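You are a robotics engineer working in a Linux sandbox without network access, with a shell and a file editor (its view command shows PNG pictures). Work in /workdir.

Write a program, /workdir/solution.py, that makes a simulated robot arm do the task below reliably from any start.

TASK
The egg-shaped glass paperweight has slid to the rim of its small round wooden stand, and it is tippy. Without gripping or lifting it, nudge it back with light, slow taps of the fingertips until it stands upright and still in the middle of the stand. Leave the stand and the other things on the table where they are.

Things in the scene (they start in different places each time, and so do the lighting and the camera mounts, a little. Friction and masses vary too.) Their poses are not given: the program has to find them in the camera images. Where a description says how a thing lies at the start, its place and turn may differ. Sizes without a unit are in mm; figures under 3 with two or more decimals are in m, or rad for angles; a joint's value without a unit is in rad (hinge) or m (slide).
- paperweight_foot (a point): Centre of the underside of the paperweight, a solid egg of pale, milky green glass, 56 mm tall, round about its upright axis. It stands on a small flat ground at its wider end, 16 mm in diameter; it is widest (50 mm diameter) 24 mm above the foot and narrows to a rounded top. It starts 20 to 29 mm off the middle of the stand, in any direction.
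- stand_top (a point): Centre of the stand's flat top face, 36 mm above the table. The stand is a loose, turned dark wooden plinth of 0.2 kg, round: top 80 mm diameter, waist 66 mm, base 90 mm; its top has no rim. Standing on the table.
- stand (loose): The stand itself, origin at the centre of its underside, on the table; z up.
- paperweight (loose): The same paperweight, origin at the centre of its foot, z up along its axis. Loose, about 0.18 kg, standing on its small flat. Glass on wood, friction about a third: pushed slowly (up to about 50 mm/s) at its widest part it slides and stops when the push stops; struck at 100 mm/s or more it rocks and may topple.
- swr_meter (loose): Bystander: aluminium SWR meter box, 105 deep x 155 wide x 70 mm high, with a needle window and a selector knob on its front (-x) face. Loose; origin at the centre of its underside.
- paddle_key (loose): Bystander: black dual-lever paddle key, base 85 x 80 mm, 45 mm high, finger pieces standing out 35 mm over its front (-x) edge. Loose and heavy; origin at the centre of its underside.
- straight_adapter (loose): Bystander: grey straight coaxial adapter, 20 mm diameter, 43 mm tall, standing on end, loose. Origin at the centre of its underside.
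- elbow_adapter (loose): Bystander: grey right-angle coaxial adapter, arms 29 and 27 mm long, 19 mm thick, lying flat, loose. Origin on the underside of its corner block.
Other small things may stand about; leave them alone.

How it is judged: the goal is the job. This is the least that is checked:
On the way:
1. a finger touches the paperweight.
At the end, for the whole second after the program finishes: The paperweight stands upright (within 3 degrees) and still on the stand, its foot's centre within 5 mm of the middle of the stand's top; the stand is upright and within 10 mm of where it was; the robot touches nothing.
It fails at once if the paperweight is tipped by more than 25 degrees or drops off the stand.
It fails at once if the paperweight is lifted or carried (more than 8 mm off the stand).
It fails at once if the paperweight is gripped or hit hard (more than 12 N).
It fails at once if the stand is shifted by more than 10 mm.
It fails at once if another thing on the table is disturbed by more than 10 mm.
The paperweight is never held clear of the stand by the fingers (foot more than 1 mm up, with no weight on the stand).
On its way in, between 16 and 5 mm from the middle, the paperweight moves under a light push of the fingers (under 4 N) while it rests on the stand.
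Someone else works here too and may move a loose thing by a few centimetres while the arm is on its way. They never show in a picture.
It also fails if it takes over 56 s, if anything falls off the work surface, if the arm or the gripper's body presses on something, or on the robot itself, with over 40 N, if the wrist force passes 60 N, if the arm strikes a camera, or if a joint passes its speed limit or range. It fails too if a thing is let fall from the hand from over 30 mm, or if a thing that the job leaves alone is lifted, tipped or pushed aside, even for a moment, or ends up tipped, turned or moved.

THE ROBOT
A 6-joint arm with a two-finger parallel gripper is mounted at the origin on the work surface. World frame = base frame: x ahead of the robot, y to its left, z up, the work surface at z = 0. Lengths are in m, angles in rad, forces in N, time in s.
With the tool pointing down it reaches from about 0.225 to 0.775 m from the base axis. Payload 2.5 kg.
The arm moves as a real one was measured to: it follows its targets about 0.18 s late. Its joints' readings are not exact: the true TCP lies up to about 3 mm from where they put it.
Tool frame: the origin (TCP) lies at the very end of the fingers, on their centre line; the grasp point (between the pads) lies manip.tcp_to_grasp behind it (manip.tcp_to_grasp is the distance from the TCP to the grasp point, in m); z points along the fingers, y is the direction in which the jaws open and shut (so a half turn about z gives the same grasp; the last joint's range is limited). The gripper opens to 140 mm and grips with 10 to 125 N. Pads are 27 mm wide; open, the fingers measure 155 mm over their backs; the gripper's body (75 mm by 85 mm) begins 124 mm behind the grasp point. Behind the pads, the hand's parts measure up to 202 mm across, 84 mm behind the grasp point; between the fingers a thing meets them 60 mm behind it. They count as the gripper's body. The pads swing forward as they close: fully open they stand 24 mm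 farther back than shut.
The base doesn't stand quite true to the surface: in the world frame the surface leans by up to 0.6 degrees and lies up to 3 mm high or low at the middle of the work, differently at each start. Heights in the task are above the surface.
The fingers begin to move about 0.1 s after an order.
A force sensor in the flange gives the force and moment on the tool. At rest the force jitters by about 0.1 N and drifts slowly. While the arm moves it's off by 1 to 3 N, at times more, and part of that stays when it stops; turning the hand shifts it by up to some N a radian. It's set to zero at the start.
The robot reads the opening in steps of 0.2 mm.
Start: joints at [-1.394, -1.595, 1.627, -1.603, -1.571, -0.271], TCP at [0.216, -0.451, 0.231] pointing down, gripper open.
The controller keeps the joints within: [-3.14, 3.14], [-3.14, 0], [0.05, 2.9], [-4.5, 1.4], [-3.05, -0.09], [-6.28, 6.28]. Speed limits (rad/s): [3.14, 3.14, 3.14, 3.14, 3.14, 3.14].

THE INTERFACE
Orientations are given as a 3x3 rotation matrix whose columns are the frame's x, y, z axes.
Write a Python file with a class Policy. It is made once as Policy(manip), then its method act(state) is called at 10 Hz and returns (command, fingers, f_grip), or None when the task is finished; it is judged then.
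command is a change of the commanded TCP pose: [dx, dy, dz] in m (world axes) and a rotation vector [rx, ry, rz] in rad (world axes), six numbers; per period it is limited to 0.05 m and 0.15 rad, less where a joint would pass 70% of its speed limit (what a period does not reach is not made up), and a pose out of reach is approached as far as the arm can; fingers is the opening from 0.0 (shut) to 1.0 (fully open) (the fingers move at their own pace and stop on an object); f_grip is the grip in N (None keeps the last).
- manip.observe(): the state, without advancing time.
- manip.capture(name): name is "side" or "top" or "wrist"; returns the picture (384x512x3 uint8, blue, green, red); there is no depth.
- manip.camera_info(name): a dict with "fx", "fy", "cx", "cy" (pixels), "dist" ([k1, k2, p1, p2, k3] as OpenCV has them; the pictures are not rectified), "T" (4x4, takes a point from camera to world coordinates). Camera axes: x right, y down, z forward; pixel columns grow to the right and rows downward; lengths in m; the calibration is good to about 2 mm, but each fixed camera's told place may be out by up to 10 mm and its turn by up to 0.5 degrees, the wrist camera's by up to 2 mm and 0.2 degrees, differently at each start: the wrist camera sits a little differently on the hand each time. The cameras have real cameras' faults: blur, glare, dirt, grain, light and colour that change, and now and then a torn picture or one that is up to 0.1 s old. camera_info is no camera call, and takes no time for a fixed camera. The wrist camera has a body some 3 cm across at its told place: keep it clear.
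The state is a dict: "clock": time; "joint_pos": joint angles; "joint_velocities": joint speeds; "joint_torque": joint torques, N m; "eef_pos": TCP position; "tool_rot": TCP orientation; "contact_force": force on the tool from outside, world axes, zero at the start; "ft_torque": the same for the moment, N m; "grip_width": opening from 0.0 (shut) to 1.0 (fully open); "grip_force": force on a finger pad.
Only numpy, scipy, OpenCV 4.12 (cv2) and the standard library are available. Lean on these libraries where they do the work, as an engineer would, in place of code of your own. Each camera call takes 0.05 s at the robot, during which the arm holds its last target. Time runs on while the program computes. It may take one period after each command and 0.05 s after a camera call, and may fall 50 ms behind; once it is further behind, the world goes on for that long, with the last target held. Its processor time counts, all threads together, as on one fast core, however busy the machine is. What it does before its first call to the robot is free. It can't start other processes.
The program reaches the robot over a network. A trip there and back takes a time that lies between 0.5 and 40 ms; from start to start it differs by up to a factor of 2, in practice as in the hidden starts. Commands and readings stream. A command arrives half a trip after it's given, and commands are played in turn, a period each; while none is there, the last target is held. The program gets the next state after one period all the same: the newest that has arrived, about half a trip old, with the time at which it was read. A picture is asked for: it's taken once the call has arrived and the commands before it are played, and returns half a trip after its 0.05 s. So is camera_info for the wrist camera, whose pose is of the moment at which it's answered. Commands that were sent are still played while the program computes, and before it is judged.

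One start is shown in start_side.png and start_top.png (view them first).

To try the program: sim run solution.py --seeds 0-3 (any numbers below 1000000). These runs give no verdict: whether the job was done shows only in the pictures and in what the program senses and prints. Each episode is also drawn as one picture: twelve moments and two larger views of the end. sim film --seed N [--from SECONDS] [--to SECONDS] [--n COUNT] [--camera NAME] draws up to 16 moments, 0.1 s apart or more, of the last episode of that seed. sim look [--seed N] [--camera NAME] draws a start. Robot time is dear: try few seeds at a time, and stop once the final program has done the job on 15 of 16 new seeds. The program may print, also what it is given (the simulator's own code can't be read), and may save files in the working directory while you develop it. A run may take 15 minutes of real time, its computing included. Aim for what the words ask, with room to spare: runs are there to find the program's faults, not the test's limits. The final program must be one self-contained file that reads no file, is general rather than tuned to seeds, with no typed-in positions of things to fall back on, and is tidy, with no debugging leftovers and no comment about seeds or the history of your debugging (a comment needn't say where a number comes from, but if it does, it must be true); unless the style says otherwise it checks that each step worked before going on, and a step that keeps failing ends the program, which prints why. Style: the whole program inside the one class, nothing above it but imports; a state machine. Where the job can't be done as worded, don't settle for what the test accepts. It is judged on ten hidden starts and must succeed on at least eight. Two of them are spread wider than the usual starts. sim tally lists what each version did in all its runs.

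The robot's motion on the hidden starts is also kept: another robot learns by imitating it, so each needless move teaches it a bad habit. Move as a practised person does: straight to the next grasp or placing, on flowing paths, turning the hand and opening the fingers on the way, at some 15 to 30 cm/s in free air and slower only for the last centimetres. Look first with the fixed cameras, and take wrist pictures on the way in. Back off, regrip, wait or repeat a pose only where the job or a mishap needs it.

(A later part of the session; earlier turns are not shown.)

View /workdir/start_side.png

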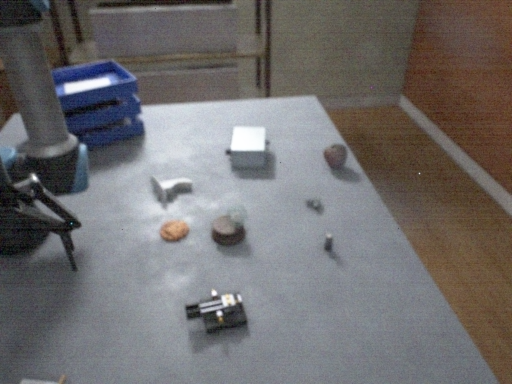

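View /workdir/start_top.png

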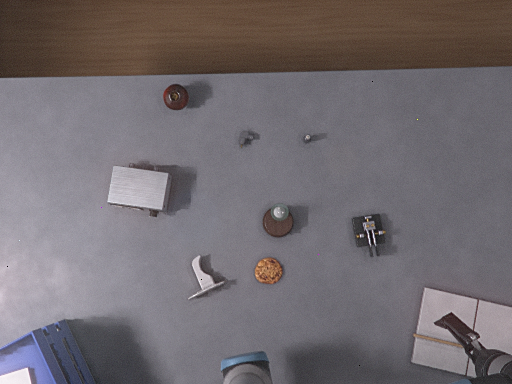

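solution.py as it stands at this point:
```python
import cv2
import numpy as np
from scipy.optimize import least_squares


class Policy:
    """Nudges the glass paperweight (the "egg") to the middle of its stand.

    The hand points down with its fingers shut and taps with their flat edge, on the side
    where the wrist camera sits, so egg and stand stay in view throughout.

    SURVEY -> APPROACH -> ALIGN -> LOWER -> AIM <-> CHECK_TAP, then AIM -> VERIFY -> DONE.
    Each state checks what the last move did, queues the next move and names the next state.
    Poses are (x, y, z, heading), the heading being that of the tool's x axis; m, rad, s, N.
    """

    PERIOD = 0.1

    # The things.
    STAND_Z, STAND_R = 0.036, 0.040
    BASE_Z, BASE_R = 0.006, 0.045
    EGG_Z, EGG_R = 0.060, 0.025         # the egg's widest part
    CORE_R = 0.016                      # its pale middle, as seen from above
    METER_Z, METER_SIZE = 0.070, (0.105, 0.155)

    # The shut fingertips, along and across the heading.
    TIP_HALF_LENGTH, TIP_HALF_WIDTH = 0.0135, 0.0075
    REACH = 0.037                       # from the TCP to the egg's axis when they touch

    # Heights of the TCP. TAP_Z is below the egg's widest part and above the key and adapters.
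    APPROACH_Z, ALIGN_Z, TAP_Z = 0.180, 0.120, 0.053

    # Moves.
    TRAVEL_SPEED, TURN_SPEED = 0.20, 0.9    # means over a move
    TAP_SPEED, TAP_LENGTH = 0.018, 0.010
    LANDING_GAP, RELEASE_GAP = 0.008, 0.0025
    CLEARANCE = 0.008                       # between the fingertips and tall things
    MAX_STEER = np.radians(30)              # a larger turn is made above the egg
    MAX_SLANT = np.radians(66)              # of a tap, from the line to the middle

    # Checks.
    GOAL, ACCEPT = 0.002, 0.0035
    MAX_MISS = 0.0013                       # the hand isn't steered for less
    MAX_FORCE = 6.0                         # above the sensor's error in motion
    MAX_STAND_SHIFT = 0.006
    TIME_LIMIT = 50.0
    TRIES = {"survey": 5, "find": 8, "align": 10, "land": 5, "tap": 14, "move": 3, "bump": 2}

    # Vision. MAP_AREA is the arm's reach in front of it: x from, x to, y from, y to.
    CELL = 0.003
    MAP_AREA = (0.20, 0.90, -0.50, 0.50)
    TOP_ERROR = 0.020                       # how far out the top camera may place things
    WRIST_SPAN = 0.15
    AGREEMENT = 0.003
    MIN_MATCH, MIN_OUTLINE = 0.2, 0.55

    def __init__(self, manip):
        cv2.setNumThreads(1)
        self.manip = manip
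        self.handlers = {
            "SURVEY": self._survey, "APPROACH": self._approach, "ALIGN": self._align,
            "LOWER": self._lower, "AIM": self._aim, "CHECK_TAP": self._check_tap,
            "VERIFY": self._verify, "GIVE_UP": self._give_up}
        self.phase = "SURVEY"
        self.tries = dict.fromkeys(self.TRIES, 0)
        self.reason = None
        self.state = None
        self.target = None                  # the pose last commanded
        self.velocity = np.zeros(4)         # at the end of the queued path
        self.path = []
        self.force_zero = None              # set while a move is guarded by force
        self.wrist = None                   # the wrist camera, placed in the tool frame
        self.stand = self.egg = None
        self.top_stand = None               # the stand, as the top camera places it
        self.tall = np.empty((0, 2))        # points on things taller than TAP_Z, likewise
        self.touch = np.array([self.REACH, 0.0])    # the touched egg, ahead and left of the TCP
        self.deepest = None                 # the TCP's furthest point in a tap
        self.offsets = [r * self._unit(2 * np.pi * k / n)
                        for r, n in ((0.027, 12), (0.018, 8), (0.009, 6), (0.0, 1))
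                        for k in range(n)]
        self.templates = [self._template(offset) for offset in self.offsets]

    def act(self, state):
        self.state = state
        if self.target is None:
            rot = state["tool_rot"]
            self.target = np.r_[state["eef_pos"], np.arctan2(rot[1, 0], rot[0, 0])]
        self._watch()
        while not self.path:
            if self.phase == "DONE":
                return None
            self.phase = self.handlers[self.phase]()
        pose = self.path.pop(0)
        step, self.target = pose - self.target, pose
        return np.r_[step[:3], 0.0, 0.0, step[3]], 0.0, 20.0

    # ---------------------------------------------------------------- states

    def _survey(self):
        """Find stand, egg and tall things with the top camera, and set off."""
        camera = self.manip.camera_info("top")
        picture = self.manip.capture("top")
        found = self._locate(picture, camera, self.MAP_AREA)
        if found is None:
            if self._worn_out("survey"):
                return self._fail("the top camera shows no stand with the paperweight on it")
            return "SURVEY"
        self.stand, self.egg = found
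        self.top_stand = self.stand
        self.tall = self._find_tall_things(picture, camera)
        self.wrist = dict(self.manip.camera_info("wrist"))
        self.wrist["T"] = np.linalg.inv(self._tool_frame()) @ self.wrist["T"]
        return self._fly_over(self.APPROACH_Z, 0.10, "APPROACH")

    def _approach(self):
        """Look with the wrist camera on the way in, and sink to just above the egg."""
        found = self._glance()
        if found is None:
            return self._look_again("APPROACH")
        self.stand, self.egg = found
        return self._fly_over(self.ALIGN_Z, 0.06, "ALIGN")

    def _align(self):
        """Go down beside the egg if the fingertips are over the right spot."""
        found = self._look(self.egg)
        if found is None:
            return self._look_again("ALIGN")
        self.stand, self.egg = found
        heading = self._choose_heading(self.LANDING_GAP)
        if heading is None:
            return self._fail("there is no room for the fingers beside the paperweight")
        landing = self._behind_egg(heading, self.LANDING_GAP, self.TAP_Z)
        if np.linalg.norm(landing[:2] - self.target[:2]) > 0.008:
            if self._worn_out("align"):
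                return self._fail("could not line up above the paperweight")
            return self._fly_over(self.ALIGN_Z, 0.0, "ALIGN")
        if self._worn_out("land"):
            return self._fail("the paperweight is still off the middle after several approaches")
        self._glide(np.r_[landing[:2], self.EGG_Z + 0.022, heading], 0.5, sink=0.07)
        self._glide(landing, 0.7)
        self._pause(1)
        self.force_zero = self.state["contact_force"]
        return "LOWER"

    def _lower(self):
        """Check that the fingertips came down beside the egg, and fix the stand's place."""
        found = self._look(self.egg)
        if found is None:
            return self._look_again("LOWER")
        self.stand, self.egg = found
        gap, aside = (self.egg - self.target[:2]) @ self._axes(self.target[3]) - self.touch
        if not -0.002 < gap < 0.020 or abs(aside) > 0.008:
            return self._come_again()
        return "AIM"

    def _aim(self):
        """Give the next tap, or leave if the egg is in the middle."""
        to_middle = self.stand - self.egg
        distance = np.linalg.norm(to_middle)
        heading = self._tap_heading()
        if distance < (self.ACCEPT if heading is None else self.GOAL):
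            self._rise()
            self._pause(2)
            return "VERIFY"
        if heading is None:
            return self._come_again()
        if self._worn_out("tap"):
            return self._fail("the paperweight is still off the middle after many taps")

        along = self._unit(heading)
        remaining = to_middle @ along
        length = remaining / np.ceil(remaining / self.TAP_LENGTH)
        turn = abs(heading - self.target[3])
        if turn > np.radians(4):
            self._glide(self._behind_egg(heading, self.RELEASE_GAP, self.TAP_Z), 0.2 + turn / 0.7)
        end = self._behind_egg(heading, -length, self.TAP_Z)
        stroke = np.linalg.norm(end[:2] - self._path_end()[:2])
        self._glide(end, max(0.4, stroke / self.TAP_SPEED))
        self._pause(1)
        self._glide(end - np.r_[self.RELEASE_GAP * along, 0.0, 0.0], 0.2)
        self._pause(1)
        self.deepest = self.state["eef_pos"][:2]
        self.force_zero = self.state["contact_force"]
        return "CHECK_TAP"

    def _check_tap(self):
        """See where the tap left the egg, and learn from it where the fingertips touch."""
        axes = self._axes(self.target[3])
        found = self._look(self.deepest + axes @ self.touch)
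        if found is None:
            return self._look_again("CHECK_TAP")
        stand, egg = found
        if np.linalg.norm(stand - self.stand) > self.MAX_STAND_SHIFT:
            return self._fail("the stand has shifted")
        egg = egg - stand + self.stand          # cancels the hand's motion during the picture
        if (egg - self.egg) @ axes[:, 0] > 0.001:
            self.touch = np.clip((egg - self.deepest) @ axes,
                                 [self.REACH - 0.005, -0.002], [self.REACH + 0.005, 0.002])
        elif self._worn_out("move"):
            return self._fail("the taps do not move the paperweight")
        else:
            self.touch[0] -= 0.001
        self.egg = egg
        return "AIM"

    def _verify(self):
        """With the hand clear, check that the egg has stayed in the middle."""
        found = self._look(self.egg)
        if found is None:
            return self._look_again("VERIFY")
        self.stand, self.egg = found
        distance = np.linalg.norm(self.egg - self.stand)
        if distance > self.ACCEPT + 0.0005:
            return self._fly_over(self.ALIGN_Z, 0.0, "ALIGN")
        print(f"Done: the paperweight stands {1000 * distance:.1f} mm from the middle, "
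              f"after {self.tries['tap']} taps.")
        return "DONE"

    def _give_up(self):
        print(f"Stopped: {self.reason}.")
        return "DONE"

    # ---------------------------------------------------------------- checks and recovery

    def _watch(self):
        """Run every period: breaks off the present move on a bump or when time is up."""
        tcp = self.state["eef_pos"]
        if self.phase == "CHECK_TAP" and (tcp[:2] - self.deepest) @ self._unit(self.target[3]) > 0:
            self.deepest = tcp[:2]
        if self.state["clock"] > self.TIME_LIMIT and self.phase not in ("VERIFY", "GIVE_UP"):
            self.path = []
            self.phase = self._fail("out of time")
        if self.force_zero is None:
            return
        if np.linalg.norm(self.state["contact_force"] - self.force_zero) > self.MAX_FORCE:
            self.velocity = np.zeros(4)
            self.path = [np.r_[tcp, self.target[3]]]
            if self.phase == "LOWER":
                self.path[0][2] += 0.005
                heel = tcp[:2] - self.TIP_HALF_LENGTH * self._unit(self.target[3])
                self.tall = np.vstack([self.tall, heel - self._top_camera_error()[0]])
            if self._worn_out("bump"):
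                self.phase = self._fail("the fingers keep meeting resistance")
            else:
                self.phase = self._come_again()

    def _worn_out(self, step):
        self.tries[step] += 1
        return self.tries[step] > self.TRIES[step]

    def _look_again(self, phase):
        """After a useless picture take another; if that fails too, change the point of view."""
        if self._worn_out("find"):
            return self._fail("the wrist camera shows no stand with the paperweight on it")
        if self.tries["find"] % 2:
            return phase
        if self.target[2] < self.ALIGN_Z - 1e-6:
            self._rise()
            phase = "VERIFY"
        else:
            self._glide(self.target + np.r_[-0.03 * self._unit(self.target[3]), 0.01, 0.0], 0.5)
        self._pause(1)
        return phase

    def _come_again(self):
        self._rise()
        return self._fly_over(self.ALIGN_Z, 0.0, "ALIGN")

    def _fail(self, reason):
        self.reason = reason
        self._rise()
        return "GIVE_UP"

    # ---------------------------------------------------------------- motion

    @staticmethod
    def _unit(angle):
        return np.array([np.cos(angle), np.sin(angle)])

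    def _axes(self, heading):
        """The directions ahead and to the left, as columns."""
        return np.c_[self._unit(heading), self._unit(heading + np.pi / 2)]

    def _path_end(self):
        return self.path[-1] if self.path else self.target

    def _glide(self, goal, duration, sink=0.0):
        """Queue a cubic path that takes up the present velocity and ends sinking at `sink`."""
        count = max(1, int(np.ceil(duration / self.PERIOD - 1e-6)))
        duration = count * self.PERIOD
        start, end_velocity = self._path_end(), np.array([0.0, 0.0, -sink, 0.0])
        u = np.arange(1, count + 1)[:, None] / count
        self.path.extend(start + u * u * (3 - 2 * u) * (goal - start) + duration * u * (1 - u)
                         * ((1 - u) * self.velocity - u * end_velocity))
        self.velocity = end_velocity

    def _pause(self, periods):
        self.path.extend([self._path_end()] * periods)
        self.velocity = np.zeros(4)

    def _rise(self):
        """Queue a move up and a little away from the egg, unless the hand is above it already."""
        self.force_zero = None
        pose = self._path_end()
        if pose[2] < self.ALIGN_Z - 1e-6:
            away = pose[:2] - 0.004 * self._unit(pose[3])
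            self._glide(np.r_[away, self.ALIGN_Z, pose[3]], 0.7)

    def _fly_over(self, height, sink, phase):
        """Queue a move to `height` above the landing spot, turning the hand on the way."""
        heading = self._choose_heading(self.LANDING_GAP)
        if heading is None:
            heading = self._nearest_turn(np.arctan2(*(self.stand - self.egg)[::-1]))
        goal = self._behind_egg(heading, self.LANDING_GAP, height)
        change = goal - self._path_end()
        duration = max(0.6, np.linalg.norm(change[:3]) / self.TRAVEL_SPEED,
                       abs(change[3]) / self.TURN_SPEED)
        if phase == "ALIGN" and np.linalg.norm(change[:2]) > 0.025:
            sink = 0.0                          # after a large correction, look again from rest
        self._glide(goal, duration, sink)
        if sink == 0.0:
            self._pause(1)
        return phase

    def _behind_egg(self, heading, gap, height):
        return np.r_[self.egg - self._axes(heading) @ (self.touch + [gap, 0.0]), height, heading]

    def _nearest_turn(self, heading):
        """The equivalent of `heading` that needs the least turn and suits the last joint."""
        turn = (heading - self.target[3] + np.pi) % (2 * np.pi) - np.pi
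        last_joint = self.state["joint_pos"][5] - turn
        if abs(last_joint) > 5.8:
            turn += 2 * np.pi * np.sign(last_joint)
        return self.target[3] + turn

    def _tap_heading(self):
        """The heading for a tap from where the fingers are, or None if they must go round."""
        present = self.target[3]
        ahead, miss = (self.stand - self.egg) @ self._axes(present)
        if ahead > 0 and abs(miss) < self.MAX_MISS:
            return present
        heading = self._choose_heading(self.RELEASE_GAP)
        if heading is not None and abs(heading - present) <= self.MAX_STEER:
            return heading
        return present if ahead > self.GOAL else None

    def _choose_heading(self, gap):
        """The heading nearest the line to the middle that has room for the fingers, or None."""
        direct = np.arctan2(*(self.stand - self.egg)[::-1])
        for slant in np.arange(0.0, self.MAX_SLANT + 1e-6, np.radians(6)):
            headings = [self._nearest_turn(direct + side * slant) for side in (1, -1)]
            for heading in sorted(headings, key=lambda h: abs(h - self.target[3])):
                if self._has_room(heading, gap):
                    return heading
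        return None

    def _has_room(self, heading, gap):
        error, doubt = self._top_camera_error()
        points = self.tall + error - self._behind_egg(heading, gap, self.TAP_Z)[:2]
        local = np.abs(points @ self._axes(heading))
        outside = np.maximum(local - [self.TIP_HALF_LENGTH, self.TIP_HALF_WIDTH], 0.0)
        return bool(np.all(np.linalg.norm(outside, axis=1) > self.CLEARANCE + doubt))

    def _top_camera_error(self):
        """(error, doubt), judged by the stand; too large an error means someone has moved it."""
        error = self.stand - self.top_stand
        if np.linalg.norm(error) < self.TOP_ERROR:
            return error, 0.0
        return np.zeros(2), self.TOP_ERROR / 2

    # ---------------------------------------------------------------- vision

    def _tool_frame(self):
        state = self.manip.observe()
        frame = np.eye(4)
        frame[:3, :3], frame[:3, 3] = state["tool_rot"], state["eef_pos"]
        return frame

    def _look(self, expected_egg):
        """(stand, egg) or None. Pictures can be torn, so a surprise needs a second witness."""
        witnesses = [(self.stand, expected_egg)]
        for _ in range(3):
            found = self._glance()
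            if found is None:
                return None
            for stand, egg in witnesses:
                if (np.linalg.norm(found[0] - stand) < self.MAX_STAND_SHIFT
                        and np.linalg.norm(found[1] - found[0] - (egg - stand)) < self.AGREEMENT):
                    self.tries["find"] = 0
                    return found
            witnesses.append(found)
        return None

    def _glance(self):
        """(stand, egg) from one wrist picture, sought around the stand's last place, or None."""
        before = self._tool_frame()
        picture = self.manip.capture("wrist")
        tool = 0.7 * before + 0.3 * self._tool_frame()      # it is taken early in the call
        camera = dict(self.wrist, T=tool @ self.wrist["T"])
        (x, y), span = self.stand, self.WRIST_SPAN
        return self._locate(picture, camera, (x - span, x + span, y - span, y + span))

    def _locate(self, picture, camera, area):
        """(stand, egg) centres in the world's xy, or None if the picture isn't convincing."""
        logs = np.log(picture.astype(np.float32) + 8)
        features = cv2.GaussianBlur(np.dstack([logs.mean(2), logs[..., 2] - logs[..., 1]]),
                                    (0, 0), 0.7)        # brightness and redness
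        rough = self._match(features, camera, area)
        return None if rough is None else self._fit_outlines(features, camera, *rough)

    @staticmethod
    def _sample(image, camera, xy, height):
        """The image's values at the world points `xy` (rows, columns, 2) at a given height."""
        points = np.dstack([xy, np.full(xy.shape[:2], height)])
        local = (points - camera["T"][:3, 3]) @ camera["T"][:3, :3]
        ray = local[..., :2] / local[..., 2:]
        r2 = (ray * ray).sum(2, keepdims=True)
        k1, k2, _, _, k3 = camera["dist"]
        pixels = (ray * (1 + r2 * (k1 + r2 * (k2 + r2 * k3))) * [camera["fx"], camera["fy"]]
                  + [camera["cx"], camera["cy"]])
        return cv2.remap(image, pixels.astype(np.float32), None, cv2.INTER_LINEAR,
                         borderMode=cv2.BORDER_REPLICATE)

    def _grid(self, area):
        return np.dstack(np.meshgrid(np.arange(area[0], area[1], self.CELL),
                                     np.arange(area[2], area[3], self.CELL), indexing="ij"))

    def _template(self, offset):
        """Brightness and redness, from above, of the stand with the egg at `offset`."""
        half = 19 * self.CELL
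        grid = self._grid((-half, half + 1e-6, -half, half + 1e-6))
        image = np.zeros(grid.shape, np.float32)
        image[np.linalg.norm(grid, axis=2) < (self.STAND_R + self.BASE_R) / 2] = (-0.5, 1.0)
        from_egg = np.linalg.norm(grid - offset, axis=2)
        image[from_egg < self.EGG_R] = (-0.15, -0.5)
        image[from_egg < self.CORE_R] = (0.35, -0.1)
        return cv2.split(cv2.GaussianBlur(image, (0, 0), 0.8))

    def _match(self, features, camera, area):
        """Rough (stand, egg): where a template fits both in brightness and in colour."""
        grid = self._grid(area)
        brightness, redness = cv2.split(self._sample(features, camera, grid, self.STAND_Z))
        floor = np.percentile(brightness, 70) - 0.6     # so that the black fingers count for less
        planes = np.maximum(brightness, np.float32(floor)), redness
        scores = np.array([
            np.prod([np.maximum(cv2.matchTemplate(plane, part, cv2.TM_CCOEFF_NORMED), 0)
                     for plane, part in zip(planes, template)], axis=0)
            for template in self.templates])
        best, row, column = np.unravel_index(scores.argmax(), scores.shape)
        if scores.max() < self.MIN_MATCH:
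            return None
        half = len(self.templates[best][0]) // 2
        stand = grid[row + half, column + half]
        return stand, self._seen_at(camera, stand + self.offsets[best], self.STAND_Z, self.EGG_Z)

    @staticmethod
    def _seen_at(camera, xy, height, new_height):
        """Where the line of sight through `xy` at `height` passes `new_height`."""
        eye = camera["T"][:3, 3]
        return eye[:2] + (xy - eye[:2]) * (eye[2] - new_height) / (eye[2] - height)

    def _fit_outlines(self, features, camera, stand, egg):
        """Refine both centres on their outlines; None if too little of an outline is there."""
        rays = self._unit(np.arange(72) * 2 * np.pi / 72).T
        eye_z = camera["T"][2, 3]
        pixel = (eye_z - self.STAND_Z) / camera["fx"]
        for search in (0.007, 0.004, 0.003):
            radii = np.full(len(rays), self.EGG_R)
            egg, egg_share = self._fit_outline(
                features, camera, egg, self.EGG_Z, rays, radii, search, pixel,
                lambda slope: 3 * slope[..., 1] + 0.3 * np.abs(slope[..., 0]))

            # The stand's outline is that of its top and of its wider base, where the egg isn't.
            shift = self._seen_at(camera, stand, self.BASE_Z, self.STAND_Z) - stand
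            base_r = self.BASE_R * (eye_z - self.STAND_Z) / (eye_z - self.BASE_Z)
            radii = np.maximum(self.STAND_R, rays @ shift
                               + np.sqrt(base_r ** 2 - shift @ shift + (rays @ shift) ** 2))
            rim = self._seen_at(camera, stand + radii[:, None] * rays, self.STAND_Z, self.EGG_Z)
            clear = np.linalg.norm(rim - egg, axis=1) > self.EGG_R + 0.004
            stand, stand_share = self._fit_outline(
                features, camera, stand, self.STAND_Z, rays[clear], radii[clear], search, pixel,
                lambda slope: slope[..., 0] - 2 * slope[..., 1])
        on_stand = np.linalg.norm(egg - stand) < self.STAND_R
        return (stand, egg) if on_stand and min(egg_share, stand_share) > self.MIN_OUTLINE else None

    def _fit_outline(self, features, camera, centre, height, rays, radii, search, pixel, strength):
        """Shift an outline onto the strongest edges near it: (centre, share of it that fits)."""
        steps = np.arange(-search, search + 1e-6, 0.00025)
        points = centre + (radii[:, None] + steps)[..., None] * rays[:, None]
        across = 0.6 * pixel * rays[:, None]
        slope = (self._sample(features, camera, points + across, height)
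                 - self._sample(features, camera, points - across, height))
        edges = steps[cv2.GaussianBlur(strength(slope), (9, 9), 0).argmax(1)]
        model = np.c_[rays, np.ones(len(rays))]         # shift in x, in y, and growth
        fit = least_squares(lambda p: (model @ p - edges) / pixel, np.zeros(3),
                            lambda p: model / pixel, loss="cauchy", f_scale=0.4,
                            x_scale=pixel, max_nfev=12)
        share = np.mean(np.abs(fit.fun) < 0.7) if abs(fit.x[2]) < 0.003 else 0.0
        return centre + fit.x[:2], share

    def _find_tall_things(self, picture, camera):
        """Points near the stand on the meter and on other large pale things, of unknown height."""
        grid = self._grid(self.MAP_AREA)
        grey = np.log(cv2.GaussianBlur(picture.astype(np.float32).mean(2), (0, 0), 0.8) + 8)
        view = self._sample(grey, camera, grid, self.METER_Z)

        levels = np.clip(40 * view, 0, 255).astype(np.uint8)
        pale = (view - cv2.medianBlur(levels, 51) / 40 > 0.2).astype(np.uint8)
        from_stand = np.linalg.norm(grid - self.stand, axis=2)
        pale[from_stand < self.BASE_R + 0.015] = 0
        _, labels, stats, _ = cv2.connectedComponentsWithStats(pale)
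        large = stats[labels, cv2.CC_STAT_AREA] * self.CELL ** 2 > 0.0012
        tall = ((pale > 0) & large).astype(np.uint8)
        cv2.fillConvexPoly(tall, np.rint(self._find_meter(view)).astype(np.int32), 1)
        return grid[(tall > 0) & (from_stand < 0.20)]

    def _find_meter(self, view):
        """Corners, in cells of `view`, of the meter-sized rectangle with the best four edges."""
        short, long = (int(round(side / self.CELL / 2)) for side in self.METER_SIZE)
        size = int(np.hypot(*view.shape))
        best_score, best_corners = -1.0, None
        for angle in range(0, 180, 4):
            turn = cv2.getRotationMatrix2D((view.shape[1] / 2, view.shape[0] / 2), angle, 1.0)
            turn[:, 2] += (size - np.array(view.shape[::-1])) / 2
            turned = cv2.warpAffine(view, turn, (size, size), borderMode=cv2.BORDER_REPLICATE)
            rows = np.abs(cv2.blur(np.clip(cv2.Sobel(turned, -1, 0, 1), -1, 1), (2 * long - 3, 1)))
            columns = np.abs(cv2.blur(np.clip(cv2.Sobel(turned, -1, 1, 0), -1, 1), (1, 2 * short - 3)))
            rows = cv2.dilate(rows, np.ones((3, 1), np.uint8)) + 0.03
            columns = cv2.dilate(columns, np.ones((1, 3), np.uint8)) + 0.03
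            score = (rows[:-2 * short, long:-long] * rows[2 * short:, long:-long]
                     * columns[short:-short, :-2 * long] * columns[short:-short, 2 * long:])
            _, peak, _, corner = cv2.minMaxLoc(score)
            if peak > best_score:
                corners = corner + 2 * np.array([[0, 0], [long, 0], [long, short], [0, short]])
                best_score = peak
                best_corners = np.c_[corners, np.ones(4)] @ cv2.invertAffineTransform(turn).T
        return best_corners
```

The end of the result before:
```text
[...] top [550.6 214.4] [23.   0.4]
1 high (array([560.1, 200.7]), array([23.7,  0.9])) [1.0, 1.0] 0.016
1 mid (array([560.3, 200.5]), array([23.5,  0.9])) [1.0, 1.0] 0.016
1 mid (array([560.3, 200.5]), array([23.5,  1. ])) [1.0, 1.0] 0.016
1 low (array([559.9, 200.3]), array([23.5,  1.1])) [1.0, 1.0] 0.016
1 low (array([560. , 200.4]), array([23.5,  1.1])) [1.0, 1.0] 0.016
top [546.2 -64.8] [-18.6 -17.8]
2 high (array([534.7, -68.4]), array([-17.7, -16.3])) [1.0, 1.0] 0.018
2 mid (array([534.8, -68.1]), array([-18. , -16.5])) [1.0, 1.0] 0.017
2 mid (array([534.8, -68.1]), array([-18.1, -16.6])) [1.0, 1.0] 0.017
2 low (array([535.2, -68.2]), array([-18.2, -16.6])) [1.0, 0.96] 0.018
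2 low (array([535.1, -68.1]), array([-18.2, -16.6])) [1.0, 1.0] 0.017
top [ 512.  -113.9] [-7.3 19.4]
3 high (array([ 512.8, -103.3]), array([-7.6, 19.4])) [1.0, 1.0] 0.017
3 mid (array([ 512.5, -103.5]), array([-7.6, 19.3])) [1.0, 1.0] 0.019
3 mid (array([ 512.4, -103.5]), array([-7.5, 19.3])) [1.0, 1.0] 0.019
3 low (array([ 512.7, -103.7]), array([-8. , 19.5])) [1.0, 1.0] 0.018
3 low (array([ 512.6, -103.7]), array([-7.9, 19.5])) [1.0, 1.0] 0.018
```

```bash
cd /workdir; cat > probe3.py <<'E'
import numpy as np
class Policy:
    def __init__(s,m): s.k=0
    def act(s,st):
        s.k+=1
        if s.k==1: s.d=(np.array([0.76,-0.05,0.18])-st['eef_pos'])/25
        if s.k<=25: return np.r_[s.d,0,0,0],0,20
        if s.k>28: print(s.k,st['eef_pos'].round(4),st['joint_pos'][2].round(2),st['tool_rot'][2].round(3))
        if s.k<=40: return np.r_[.01,0,0,0,0,0],0,20
        if s.k<=43: return np.zeros(6),0,20
E
sim run probe3.py --seeds 0
```

```text
seed 0: ran (5.62 s)
  peaks (forces smoothed over 0.04 s; joint_speed as a share of its limit): {'wrist_N': 1.8, 'joint_speed': 0.46}
  printed:
    29 [ 0.7679 -0.0525  0.1805] 0.81 [-0.  0. -1.]
    30 [ 0.779  -0.0509  0.1803] 0.75 [-0.  0. -1.]
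    31 [ 0.7894 -0.0504  0.1803] 0.68 [-0.  0. -1.]
    32 [ 0.7996 -0.0502  0.1804] 0.61 [-0.  0. -1.]
    33 [ 0.8098 -0.0502  0.1804] 0.54 [-0.  0. -1.]
    34 [ 0.8201 -0.0502  0.1806] 0.44 [-0.  0. -1.]
    35 [ 0.8309 -0.0504  0.1812] 0.31 [ 0. -0. -1.]
    36 [ 0.8394 -0.0504  0.1802] 0.18 [ 0.001 -0.002 -1.   ]
    37 [ 0.8447 -0.05    0.1775] 0.1 [ 0.003 -0.005 -1.   ]
    38 [ 0.8488 -0.0495  0.1747] 0.07 [ 0.006 -0.01  -1.   ]
    39 [ 0.8527 -0.0491  0.1718] 0.06 [ 0.009 -0.015 -1.   ]
    40 [ 0.8566 -0.0487  0.169 ] 0.05 [ 0.012 -0.021 -1.   ]
    41 [ 0.8605 -0.0484  0.1662] 0.05 [ 0.015 -0.026 -1.   ]
    42 [ 0.8643 -0.048   0.1634] 0.05 [ 0.018 -0.032 -0.999]
    43 [ 0.8668 -0.0478  0.1614] 0.05 [ 0.02  -0.035 -0.999]
    44 [ 0.8678 -0.0477  0.1607] 0.05 [ 0.021 -0.037 -0.999]
seed 0 drawn, picture: /workdir/pics/film_34_0.png
1 run
```

```bash
cd /workdir; python3 - <<'E'
s=open('solution.py').read()
def R(a,b,n=1):
    global s
    assert s.count(a)==n,a
    s=s.replace(a,b)
R("0.20, 0.9    # means over a move","0.20, 0.9    # means over a move\n    ARM_REACH = 0.82")
R("""        points = self.tall + error - self._behind_egg(heading, gap, self.TAP_Z)[:2]
        local = np.abs(points @ self._axes(heading))
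""","""        tips = self._behind_egg(heading, gap, self.TAP_Z)[:2]
        local = np.abs((self.tall + error - tips) @ self._axes(heading))
""")
R("""        return bool(np.all(np.linalg.norm(outside, axis=1) > self.CLEARANCE + doubt))""",
"""        return (np.linalg.norm(tips) < self.ARM_REACH
                and np.all(np.linalg.norm(outside, axis=1) > self.CLEARANCE + doubt))""")
R("""        change = goal - self._path_end()
        duration = max(0.6, np.linalg.norm(change[:3]) / self.TRAVEL_SPEED,
                       abs(change[3]) / self.TURN_SPEED)
""","""        start = self._path_end()
        change = goal - start
        base_turn = np.arctan2(goal[1], goal[0]) - np.arctan2(start[1], start[0])
        duration = max(0.6, np.linalg.norm(change[:3]) / self.TRAVEL_SPEED,
                       abs(change[3]) / self.TURN_SPEED,
                       abs(change[3] - base_turn) / self.LAST_JOINT_SPEED)
""")
R("    TRAVEL_SPEED, TURN_SPEED = 0.20, 0.9    # means over a move","    TRAVEL_SPEED, TURN_SPEED, LAST_JOINT_SPEED = 0.20, 0.9, 1.15      # means over a move")
R("""        self.state = state
        if self.target is None:
            rot = state["tool_rot"]
            self.target = np.r_[state["eef_pos"], np.arctan2(rot[1, 0], rot[0, 0])]
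""","""        self.state = state
        if self.target is None:
            self.target = self._measured_pose()
""")
R("""        self.stand, self.egg = found
        heading = self._choose_heading(self.LANDING_GAP)
        if heading is None:
            return self._fail(""","""        self.stand, self.egg = found
        lag = self._measured_pose() - self.target
        lag[3] = self._wrap(lag[3])
        if np.linalg.norm(lag / self.MAX_LAG) > 1:
            self._pause(4)
            return "CATCH_UP"
        heading = self._choose_heading(self.LANDING_GAP)
        if heading is None:
            return self._fail(""")
R('''    def _lower(self):''','''    def _catch_up(self):
        """The arm fell short of its path: go on from where it has come to rest."""
        self.target = self._measured_pose()
        if self._worn_out("align"):
            return self._fail("the arm does not reach the spot beside the paperweight")
        return "ALIGN"

    def _lower(self):''')
R('''"VERIFY": self._verify, "GIVE_UP"''','''"VERIFY": self._verify, "CATCH_UP": self._catch_up, "GIVE_UP"''')
R("    MAX_STAND_SHIFT","    MAX_LAG = (0.007, 0.007, 0.020, 0.1)    # of the arm behind its target, while sinking\n    MAX_STAND_SHIFT")
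R("""    def _axes(self, heading):""","""    @staticmethod
    def _wrap(angle):
        return (angle + np.pi) % (2 * np.pi) - np.pi

    def _axes(self, heading):""")
R("(heading - self.target[3] + np.pi) % (2 * np.pi) - np.pi","self._wrap(heading - self.target[3])")
R("""    def _path_end(self):""","""    def _measured_pose(self):
        frame = self._tool_frame()
        return np.r_[frame[:3, 3], np.arctan2(frame[1, 0], frame[0, 0])]

    def _path_end(self):""")
R("    WRIST_SPAN = 0.15\n    AGREEMENT = 0.003\n","    WRIST_SPAN = 0.15                       # half the side of the square searched from the wrist\n    AGREEMENT = 0.003                       # between two findings of the egg on the stand\n")
R("            columns = np.abs(cv2.blur(np.clip(cv2.Sobel(turned, -1, 1, 0), -1, 1), (1, 2 * short - 3)))\n","")
R("            rows = np.abs(cv2.blur(np.clip(cv2.Sobel(turned, -1, 0, 1), -1, 1), (2 * long - 3, 1)))\n",
"""            right, down = (np.clip(cv2.Sobel(turned, -1, dx, 1 - dx), -1, 1) for dx in (1, 0))
            rows = np.abs(cv2.blur(down, (2 * long - 3, 1)))
            columns = np.abs(cv2.blur(right, (1, 2 * short - 3)))
""")
open('solution.py','w').write(s)
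E
sed -n 1,400p solution.py; awk 'length>100' solution.py
```

```bash
cd /workdir; cat solution.py wrap.txt > dev.py; cat dev.py - > devA.py <<'E'
B2=Policy
class Policy(B2):
    def _find_tall_things(s,p,c):
        d=s.egg-s.stand; d/=np.linalg.norm(d); n=np.array([-d[1],d[0]])
        return np.array([s.stand+d*a+n*b for a in np.arange(.074,.15,.003) for b in np.arange(-.075,.075,.003)])
E
cat dev.py - > devB.py <<'E'
B2=Policy
class Policy(B2):
    n=0
    def _locate(s,p,c,a):
        s.n+=1
        if s.n in(4,8): p=p.copy(); p[185:]=np.roll(p[185:],9,1); print('   (torn)')
        return super()._locate(p,c,a)
    def act(s,st):
        r=super().act(st)
        if r and 2.5<st['clock']<3.3 and s.phase=='ALIGN': r=(r[0]+np.r_[.003,0,0,0,0,0],)+r[1:]
        return r
E
sim run devA.py --seeds 7 | grep -v drawn; sim run devB.py --seeds 0| grep -v drawn
```

```text
import cv2
import numpy as np
from scipy.optimize import least_squares


class Policy:
    """Nudges the glass paperweight (the "egg") to the middle of its stand.

    The hand points down with its fingers shut and taps with their flat edge, on the side
    where the wrist camera sits, so egg and stand stay in view throughout.

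    SURVEY -> APPROACH -> ALIGN -> LOWER -> AIM <-> CHECK_TAP, then AIM -> VERIFY -> DONE.
    Each state checks what the last move did, queues the next move and names the next state.
    Poses are (x, y, z, heading), the heading being that of the tool's x axis; m, rad, s, N.
    """

    PERIOD = 0.1

    # The things.
    STAND_Z, STAND_R = 0.036, 0.040
    BASE_Z, BASE_R = 0.006, 0.045
    EGG_Z, EGG_R = 0.060, 0.025         # the egg's widest part
    CORE_R = 0.016                      # its pale middle, as seen from above
    METER_Z, METER_SIZE = 0.070, (0.105, 0.155)

    # The shut fingertips, along and across the heading.
    TIP_HALF_LENGTH, TIP_HALF_WIDTH = 0.0135, 0.0075
    REACH = 0.037                       # from the TCP to the egg's axis when they touch

    # Heights of the TCP. TAP_Z is below the egg's widest part and above the key and adapters.
    APPROACH_Z, ALIGN_Z, TAP_Z = 0.180, 0.120, 0.053

    # Moves.
    TRAVEL_SPEED, TURN_SPEED, LAST_JOINT_SPEED = 0.20, 0.9, 1.15      # means over a move
    ARM_REACH = 0.82
    TAP_SPEED, TAP_LENGTH = 0.018, 0.010
    LANDING_GAP, RELEASE_GAP = 0.008, 0.0025
    CLEARANCE = 0.008                       # between the fingertips and tall things
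    MAX_STEER = np.radians(30)              # a larger turn is made above the egg
    MAX_SLANT = np.radians(66)              # of a tap, from the line to the middle

    # Checks.
    GOAL, ACCEPT = 0.002, 0.0035
    MAX_MISS = 0.0013                       # the hand isn't steered for less
    MAX_FORCE = 6.0                         # above the sensor's error in motion
    MAX_LAG = (0.007, 0.007, 0.020, 0.1)    # of the arm behind its target, while sinking
    MAX_STAND_SHIFT = 0.006
    TIME_LIMIT = 50.0
    TRIES = {"survey": 5, "find": 8, "align": 10, "land": 5, "tap": 14, "move": 3, "bump": 2}

    # Vision. MAP_AREA is the arm's reach in front of it: x from, x to, y from, y to.
    CELL = 0.003
    MAP_AREA = (0.20, 0.90, -0.50, 0.50)
    TOP_ERROR = 0.020                       # how far out the top camera may place things
    WRIST_SPAN = 0.15                       # half the side of the square searched from the wrist
    AGREEMENT = 0.003                       # between two findings of the egg on the stand
    MIN_MATCH, MIN_OUTLINE = 0.2, 0.55

    def __init__(self, manip):
        cv2.setNumThreads(1)
        self.manip = manip
        self.handlers = {
            "SURVEY": self._survey, "APPROACH": self._approach, "ALIGN": self._align,
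            "LOWER": self._lower, "AIM": self._aim, "CHECK_TAP": self._check_tap,
            "VERIFY": self._verify, "CATCH_UP": self._catch_up, "GIVE_UP": self._give_up}
        self.phase = "SURVEY"
        self.tries = dict.fromkeys(self.TRIES, 0)
        self.reason = None
        self.state = None
        self.target = None                  # the pose last commanded
        self.velocity = np.zeros(4)         # at the end of the queued path
        self.path = []
        self.force_zero = None              # set while a move is guarded by force
        self.wrist = None                   # the wrist camera, placed in the tool frame
        self.stand = self.egg = None
        self.top_stand = None               # the stand, as the top camera places it
        self.tall = np.empty((0, 2))        # points on things taller than TAP_Z, likewise
        self.touch = np.array([self.REACH, 0.0])    # the touched egg, ahead and left of the TCP
        self.deepest = None                 # the TCP's furthest point in a tap
        self.offsets = [r * self._unit(2 * np.pi * k / n)
                        for r, n in ((0.027, 12), (0.018, 8), (0.009, 6), (0.0, 1))
                        for k in range(n)]
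        self.templates = [self._template(offset) for offset in self.offsets]

    def act(self, state):
        self.state = state
        if self.target is None:
            self.target = self._measured_pose()
        self._watch()
        while not self.path:
            if self.phase == "DONE":
                return None
            self.phase = self.handlers[self.phase]()
        pose = self.path.pop(0)
        step, self.target = pose - self.target, pose
        return np.r_[step[:3], 0.0, 0.0, step[3]], 0.0, 20.0

    # ---------------------------------------------------------------- states

    def _survey(self):
        """Find stand, egg and tall things with the top camera, and set off."""
        camera = self.manip.camera_info("top")
        picture = self.manip.capture("top")
        found = self._locate(picture, camera, self.MAP_AREA)
        if found is None:
            if self._worn_out("survey"):
                return self._fail("the top camera shows no stand with the paperweight on it")
            return "SURVEY"
        self.stand, self.egg = found
        self.top_stand = self.stand
        self.tall = self._find_tall_things(picture, camera)
        self.wrist = dict(self.manip.camera_info("wrist"))
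        self.wrist["T"] = np.linalg.inv(self._tool_frame()) @ self.wrist["T"]
        return self._fly_over(self.APPROACH_Z, 0.10, "APPROACH")

    def _approach(self):
        """Look with the wrist camera on the way in, and sink to just above the egg."""
        found = self._glance()
        if found is None:
            return self._look_again("APPROACH")
        self.stand, self.egg = found
        return self._fly_over(self.ALIGN_Z, 0.06, "ALIGN")

    def _align(self):
        """Go down beside the egg if the fingertips are over the right spot."""
        found = self._look(self.egg)
        if found is None:
            return self._look_again("ALIGN")
        self.stand, self.egg = found
        lag = self._measured_pose() - self.target
        lag[3] = self._wrap(lag[3])
        if np.linalg.norm(lag / self.MAX_LAG) > 1:
            self._pause(4)
            return "CATCH_UP"
        heading = self._choose_heading(self.LANDING_GAP)
        if heading is None:
            return self._fail("there is no room for the fingers beside the paperweight")
        landing = self._behind_egg(heading, self.LANDING_GAP, self.TAP_Z)
        if np.linalg.norm(landing[:2] - self.target[:2]) > 0.008:
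            if self._worn_out("align"):
                return self._fail("could not line up above the paperweight")
            return self._fly_over(self.ALIGN_Z, 0.0, "ALIGN")
        if self._worn_out("land"):
            return self._fail("the paperweight is still off the middle after several approaches")
        self._glide(np.r_[landing[:2], self.EGG_Z + 0.022, heading], 0.5, sink=0.07)
        self._glide(landing, 0.7)
        self._pause(1)
        self.force_zero = self.state["contact_force"]
        return "LOWER"

    def _catch_up(self):
        """The arm fell short of its path: go on from where it has come to rest."""
        self.target = self._measured_pose()
        if self._worn_out("align"):
            return self._fail("the arm does not reach the spot beside the paperweight")
        return "ALIGN"

    def _lower(self):
        """Check that the fingertips came down beside the egg, and fix the stand's place."""
        found = self._look(self.egg)
        if found is None:
            return self._look_again("LOWER")
        self.stand, self.egg = found
        gap, aside = (self.egg - self.target[:2]) @ self._axes(self.target[3]) - self.touch
        if not -0.002 < gap < 0.020 or abs(aside) > 0.008:
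            return self._come_again()
        return "AIM"

    def _aim(self):
        """Give the next tap, or leave if the egg is in the middle."""
        to_middle = self.stand - self.egg
        distance = np.linalg.norm(to_middle)
        heading = self._tap_heading()
        if distance < (self.ACCEPT if heading is None else self.GOAL):
            self._rise()
            self._pause(2)
            return "VERIFY"
        if heading is None:
            return self._come_again()
        if self._worn_out("tap"):
            return self._fail("the paperweight is still off the middle after many taps")

        along = self._unit(heading)
        remaining = to_middle @ along
        length = remaining / np.ceil(remaining / self.TAP_LENGTH)
        turn = abs(heading - self.target[3])
        if turn > np.radians(4):
            self._glide(self._behind_egg(heading, self.RELEASE_GAP, self.TAP_Z), 0.2 + turn / 0.7)
        end = self._behind_egg(heading, -length, self.TAP_Z)
        stroke = np.linalg.norm(end[:2] - self._path_end()[:2])
        self._glide(end, max(0.4, stroke / self.TAP_SPEED))
        self._pause(1)
        self._glide(end - np.r_[self.RELEASE_GAP * along, 0.0, 0.0], 0.2)
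        self._pause(1)
        self.deepest = self.state["eef_pos"][:2]
        self.force_zero = self.state["contact_force"]
        return "CHECK_TAP"

    def _check_tap(self):
        """See where the tap left the egg, and learn from it where the fingertips touch."""
        axes = self._axes(self.target[3])
        found = self._look(self.deepest + axes @ self.touch)
        if found is None:
            return self._look_again("CHECK_TAP")
        stand, egg = found
        if np.linalg.norm(stand - self.stand) > self.MAX_STAND_SHIFT:
            return self._fail("the stand has shifted")
        egg = egg - stand + self.stand          # cancels the hand's motion during the picture
        if (egg - self.egg) @ axes[:, 0] > 0.001:
            self.touch = np.clip((egg - self.deepest) @ axes,
                                 [self.REACH - 0.005, -0.002], [self.REACH + 0.005, 0.002])
        elif self._worn_out("move"):
            return self._fail("the taps do not move the paperweight")
        else:
            self.touch[0] -= 0.001
        self.egg = egg
        return "AIM"

    def _verify(self):
        """With the hand clear, check that the egg has stayed in the middle."""
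        found = self._look(self.egg)
        if found is None:
            return self._look_again("VERIFY")
        self.stand, self.egg = found
        distance = np.linalg.norm(self.egg - self.stand)
        if distance > self.ACCEPT + 0.0005:
            return self._fly_over(self.ALIGN_Z, 0.0, "ALIGN")
        print(f"Done: the paperweight stands {1000 * distance:.1f} mm from the middle, "
              f"after {self.tries['tap']} taps.")
        return "DONE"

    def _give_up(self):
        print(f"Stopped: {self.reason}.")
        return "DONE"

    # ---------------------------------------------------------------- checks and recovery

    def _watch(self):
        """Run every period: breaks off the present move on a bump or when time is up."""
        tcp = self.state["eef_pos"]
        if self.phase == "CHECK_TAP" and (tcp[:2] - self.deepest) @ self._unit(self.target[3]) > 0:
            self.deepest = tcp[:2]
        if self.state["clock"] > self.TIME_LIMIT and self.phase not in ("VERIFY", "GIVE_UP"):
            self.path = []
            self.phase = self._fail("out of time")
        if self.force_zero is None:
            return
        if np.linalg.norm(self.state["contact_force"] - self.force_zero) > self.MAX_FORCE:
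            self.velocity = np.zeros(4)
            self.path = [np.r_[tcp, self.target[3]]]
            if self.phase == "LOWER":
                self.path[0][2] += 0.005
                heel = tcp[:2] - self.TIP_HALF_LENGTH * self._unit(self.target[3])
                self.tall = np.vstack([self.tall, heel - self._top_camera_error()[0]])
            if self._worn_out("bump"):
                self.phase = self._fail("the fingers keep meeting resistance")
            else:
                self.phase = self._come_again()

    def _worn_out(self, step):
        self.tries[step] += 1
        return self.tries[step] > self.TRIES[step]

    def _look_again(self, phase):
        """After a useless picture take another; if that fails too, change the point of view."""
        if self._worn_out("find"):
            return self._fail("the wrist camera shows no stand with the paperweight on it")
        if self.tries["find"] % 2:
            return phase
        if self.target[2] < self.ALIGN_Z - 1e-6:
            self._rise()
            phase = "VERIFY"
        else:
            self._glide(self.target + np.r_[-0.03 * self._unit(self.target[3]), 0.01, 0.0], 0.5)
        self._pause(1)
        return phase

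    def _come_again(self):
        self._rise()
        return self._fly_over(self.ALIGN_Z, 0.0, "ALIGN")

    def _fail(self, reason):
        self.reason = reason
        self._rise()
        return "GIVE_UP"

    # ---------------------------------------------------------------- motion

    @staticmethod
    def _unit(angle):
        return np.array([np.cos(angle), np.sin(angle)])

    @staticmethod
    def _wrap(angle):
        return (angle + np.pi) % (2 * np.pi) - np.pi

    def _axes(self, heading):
        """The directions ahead and to the left, as columns."""
        return np.c_[self._unit(heading), self._unit(heading + np.pi / 2)]

    def _measured_pose(self):
        frame = self._tool_frame()
        return np.r_[frame[:3, 3], np.arctan2(frame[1, 0], frame[0, 0])]

    def _path_end(self):
        return self.path[-1] if self.path else self.target

    def _glide(self, goal, duration, sink=0.0):
        """Queue a cubic path that takes up the present velocity and ends sinking at `sink`."""
        count = max(1, int(np.ceil(duration / self.PERIOD - 1e-6)))
        duration = count * self.PERIOD
        start, end_velocity = self._path_end(), np.array([0.0, 0.0, -sink, 0.0])
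        u = np.arange(1, count + 1)[:, None] / count
        self.path.extend(start + u * u * (3 - 2 * u) * (goal - start) + duration * u * (1 - u)
                         * ((1 - u) * self.velocity - u * end_velocity))
        self.velocity = end_velocity

    def _pause(self, periods):
        self.path.extend([self._path_end()] * periods)
        self.velocity = np.zeros(4)

    def _rise(self):
        """Queue a move up and a little away from the egg, unless the hand is above it already."""
        self.force_zero = None
        pose = self._path_end()
        if pose[2] < self.ALIGN_Z - 1e-6:
            away = pose[:2] - 0.004 * self._unit(pose[3])
            self._glide(np.r_[away, self.ALIGN_Z, pose[3]], 0.7)

    def _fly_over(self, height, sink, phase):
        """Queue a move to `height` above the landing spot, turning the hand on the way."""
        heading = self._choose_heading(self.LANDING_GAP)
        if heading is None:
            heading = self._nearest_turn(np.arctan2(*(self.stand - self.egg)[::-1]))
        goal = self._behind_egg(heading, self.LANDING_GAP, height)
        start = self._path_end()
        change = goal - start
        base_turn = np.arctan2(goal[1], goal[0]) - np.arctan2(start[1], start[0])
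        duration = max(0.6, np.linalg.norm(change[:3]) / self.TRAVEL_SPEED,
                       abs(change[3]) / self.TURN_SPEED,
                       abs(change[3] - base_turn) / self.LAST_JOINT_SPEED)
        if phase == "ALIGN" and np.linalg.norm(change[:2]) > 0.025:
            sink = 0.0                          # after a large correction, look again from rest
        self._glide(goal, duration, sink)
        if sink == 0.0:
            self._pause(1)
        return phase

    def _behind_egg(self, heading, gap, height):
        return np.r_[self.egg - self._axes(heading) @ (self.touch + [gap, 0.0]), height, heading]

    def _nearest_turn(self, heading):
        """The equivalent of `heading` that needs the least turn and suits the last joint."""
        turn = self._wrap(heading - self.target[3])
        last_joint = self.state["joint_pos"][5] - turn
        if abs(last_joint) > 5.8:
            turn += 2 * np.pi * np.sign(last_joint)
        return self.target[3] + turn

    def _tap_heading(self):
        """The heading for a tap from where the fingers are, or None if they must go round."""
        present = self.target[3]
        ahead, miss = (self.stand - self.egg) @ self._axes(present)
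        if ahead > 0 and abs(miss) < self.MAX_MISS:
            return present
        heading = self._choose_heading(self.RELEASE_GAP)
        if heading is not None and abs(heading - present) <= self.MAX_STEER:
            return heading
        return present if ahead > self.GOAL else None

    def _choose_heading(self, gap):
        """The heading nearest the line to the middle that has room for the fingers, or None."""
        direct = np.arctan2(*(self.stand - self.egg)[::-1])
        for slant in np.arange(0.0, self.MAX_SLANT + 1e-6, np.radians(6)):
            headings = [self._nearest_turn(direct + side * slant) for side in (1, -1)]
            for heading in sorted(headings, key=lambda h: abs(h - self.target[3])):
                if self._has_room(heading, gap):
                    return heading
        return None

    def _has_room(self, heading, gap):
        error, doubt = self._top_camera_error()
        tips = self._behind_egg(heading, gap, self.TAP_Z)[:2]
        local = np.abs((self.tall + error - tips) @ self._axes(heading))
        outside = np.maximum(local - [self.TIP_HALF_LENGTH, self.TIP_HALF_WIDTH], 0.0)
        return (np.linalg.norm(tips) < self.ARM_REACH
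                and np.all(np.linalg.norm(outside, axis=1) > self.CLEARANCE + doubt))

    def _top_camera_error(self):
        """(error, doubt), judged by the stand; too large an error means someone has moved it."""
        error = self.stand - self.top_stand
        if np.linalg.norm(error) < self.TOP_ERROR:
            return error, 0.0
        return np.zeros(2), self.TOP_ERROR / 2

    # ---------------------------------------------------------------- vision

    def _tool_frame(self):
        state = self.manip.observe()
        frame = np.eye(4)
```

```text
seed 7: ran (17.73 s)
  peaks (forces smoothed over 0.04 s; joint_speed as a share of its limit): {'wrist_N': 0.77, 'joint_speed': 0.41}
  printed:
    0.0 SURVEY    stand 473.0,50.4 off -20.6,8.5 egg-tcp -361.2,456.7 hd -64 touch [37.  0.]
    3.1 APPROACH  stand 471.2,55.4 off -13.0,19.1 egg-tcp 40.9,4.3 hd -33 touch [37.  0.]
    3.8 ALIGN     stand 471.6,55.7 off -13.9,18.6 egg-tcp 44.8,0.5 hd -35 touch [37.  0.]
    5.2 LOWER     stand 472.2,55.7 off -14.2,18.2 egg-tcp 45.0,-0.3 hd -34 touch [37.  0.]
    6.7 CHECK_TAP stand 472.4,56.2 off -9.5,17.6 egg-tcp 37.6,0.9 hd -38 touch [37.  0.]
    7.8 CHECK_TAP stand 472.3,56.3 off -0.5,17.9 egg-tcp 37.5,1.3 hd -38 touch [35.8  0.4]
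    10.5 ALIGN     stand 474.7,55.3 off -18.6,1.2 egg-tcp 42.0,4.0 hd -126 touch [35.8  0.7]
    11.9 LOWER     stand 474.5,55.2 off -19.0,0.2 egg-tcp 43.6,0.8 hd -130 touch [35.8  0.7]
    13.4 CHECK_TAP stand 474.4,55.3 off -10.3,-0.1 egg-tcp 37.4,0.3 hd -130 touch [35.8  0.7]
    14.4 CHECK_TAP stand 474.4,55.3 off -5.0,-0.1 egg-tcp 38.1,0.3 hd -130 touch [35.5  0.4]
    15.3 CHECK_TAP stand 474.5,55.4 off -1.0,-0.2 egg-tcp 37.6,0.2 hd -130 touch [36.3  0.4]
    16.2 VERIFY    stand 474.8,55.3 off -0.6,-0.7 egg-tcp 41.9,-0.1 hd -130 touch [36.   0.3]
    Done: the paperweight stands 0.9 mm from the middle, after 5 taps.
    max guarded dF 2.08
    /workdir/d/r_50134.pkl
1 run
seed 0: ran (13.0 s, 0.12 s of it while the program computed)
  peaks (forces smoothed over 0.04 s; joint_speed as a share of its limit): {'wrist_N': 0.85, 'joint_speed': 0.2}
  printed:
    0.0 SURVEY    stand 558.0,-94.8 off -8.4,-24.8 egg-tcp -181.3,437.1 hd -64 touch [37.  0.]
    2.5 APPROACH  stand 549.7,-95.3 off -27.1,-0.1 egg-tcp 35.8,0.4 hd 7 touch [37.  0.]
    3.2 ALIGN     stand 549.7,-95.0 off -27.3,-0.1 egg-tcp 44.8,0.2 hd 7 touch [37.  0.]
       (torn)
    3.7 ALIGN     stand 550.1,-95.0 off -26.5,0.2 egg-tcp 28.2,2.7 hd 7 touch [37.  0.]
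    4.5 ALIGN     stand 550.4,-95.2 off -27.1,-0.1 egg-tcp 44.7,-0.3 hd 7 touch [37.  0.]
    5.9 LOWER     stand 550.5,-95.3 off -27.6,-0.3 egg-tcp 44.6,-0.4 hd 7 touch [37.  0.]
    7.4 CHECK_TAP stand 550.5,-95.3 off -21.0,0.2 egg-tcp 37.0,0.6 hd 7 touch [37.  0.]
       (torn)
    8.4 CHECK_TAP stand 550.5,-95.2 off -15.3,0.8 egg-tcp 36.0,1.3 hd 7 touch [34.9  0.5]
    9.5 CHECK_TAP stand 550.4,-95.2 off -7.0,1.3 egg-tcp 37.1,1.8 hd 7 touch [34.   1.2]
    10.5 CHECK_TAP stand 550.5,-95.1 off -1.1,1.7 egg-tcp 36.7,2.3 hd 7 touch [35.2  1.7]
    11.5 VERIFY    stand 550.1,-94.8 off -0.4,2.0 egg-tcp 41.1,2.9 hd 7 touch [34.8  2. ]
    Done: the paperweight stands 2.0 mm from the middle, after 4 taps.
    max guarded dF 2.47
    /workdir/d/r_4999.pkl
1 run
```

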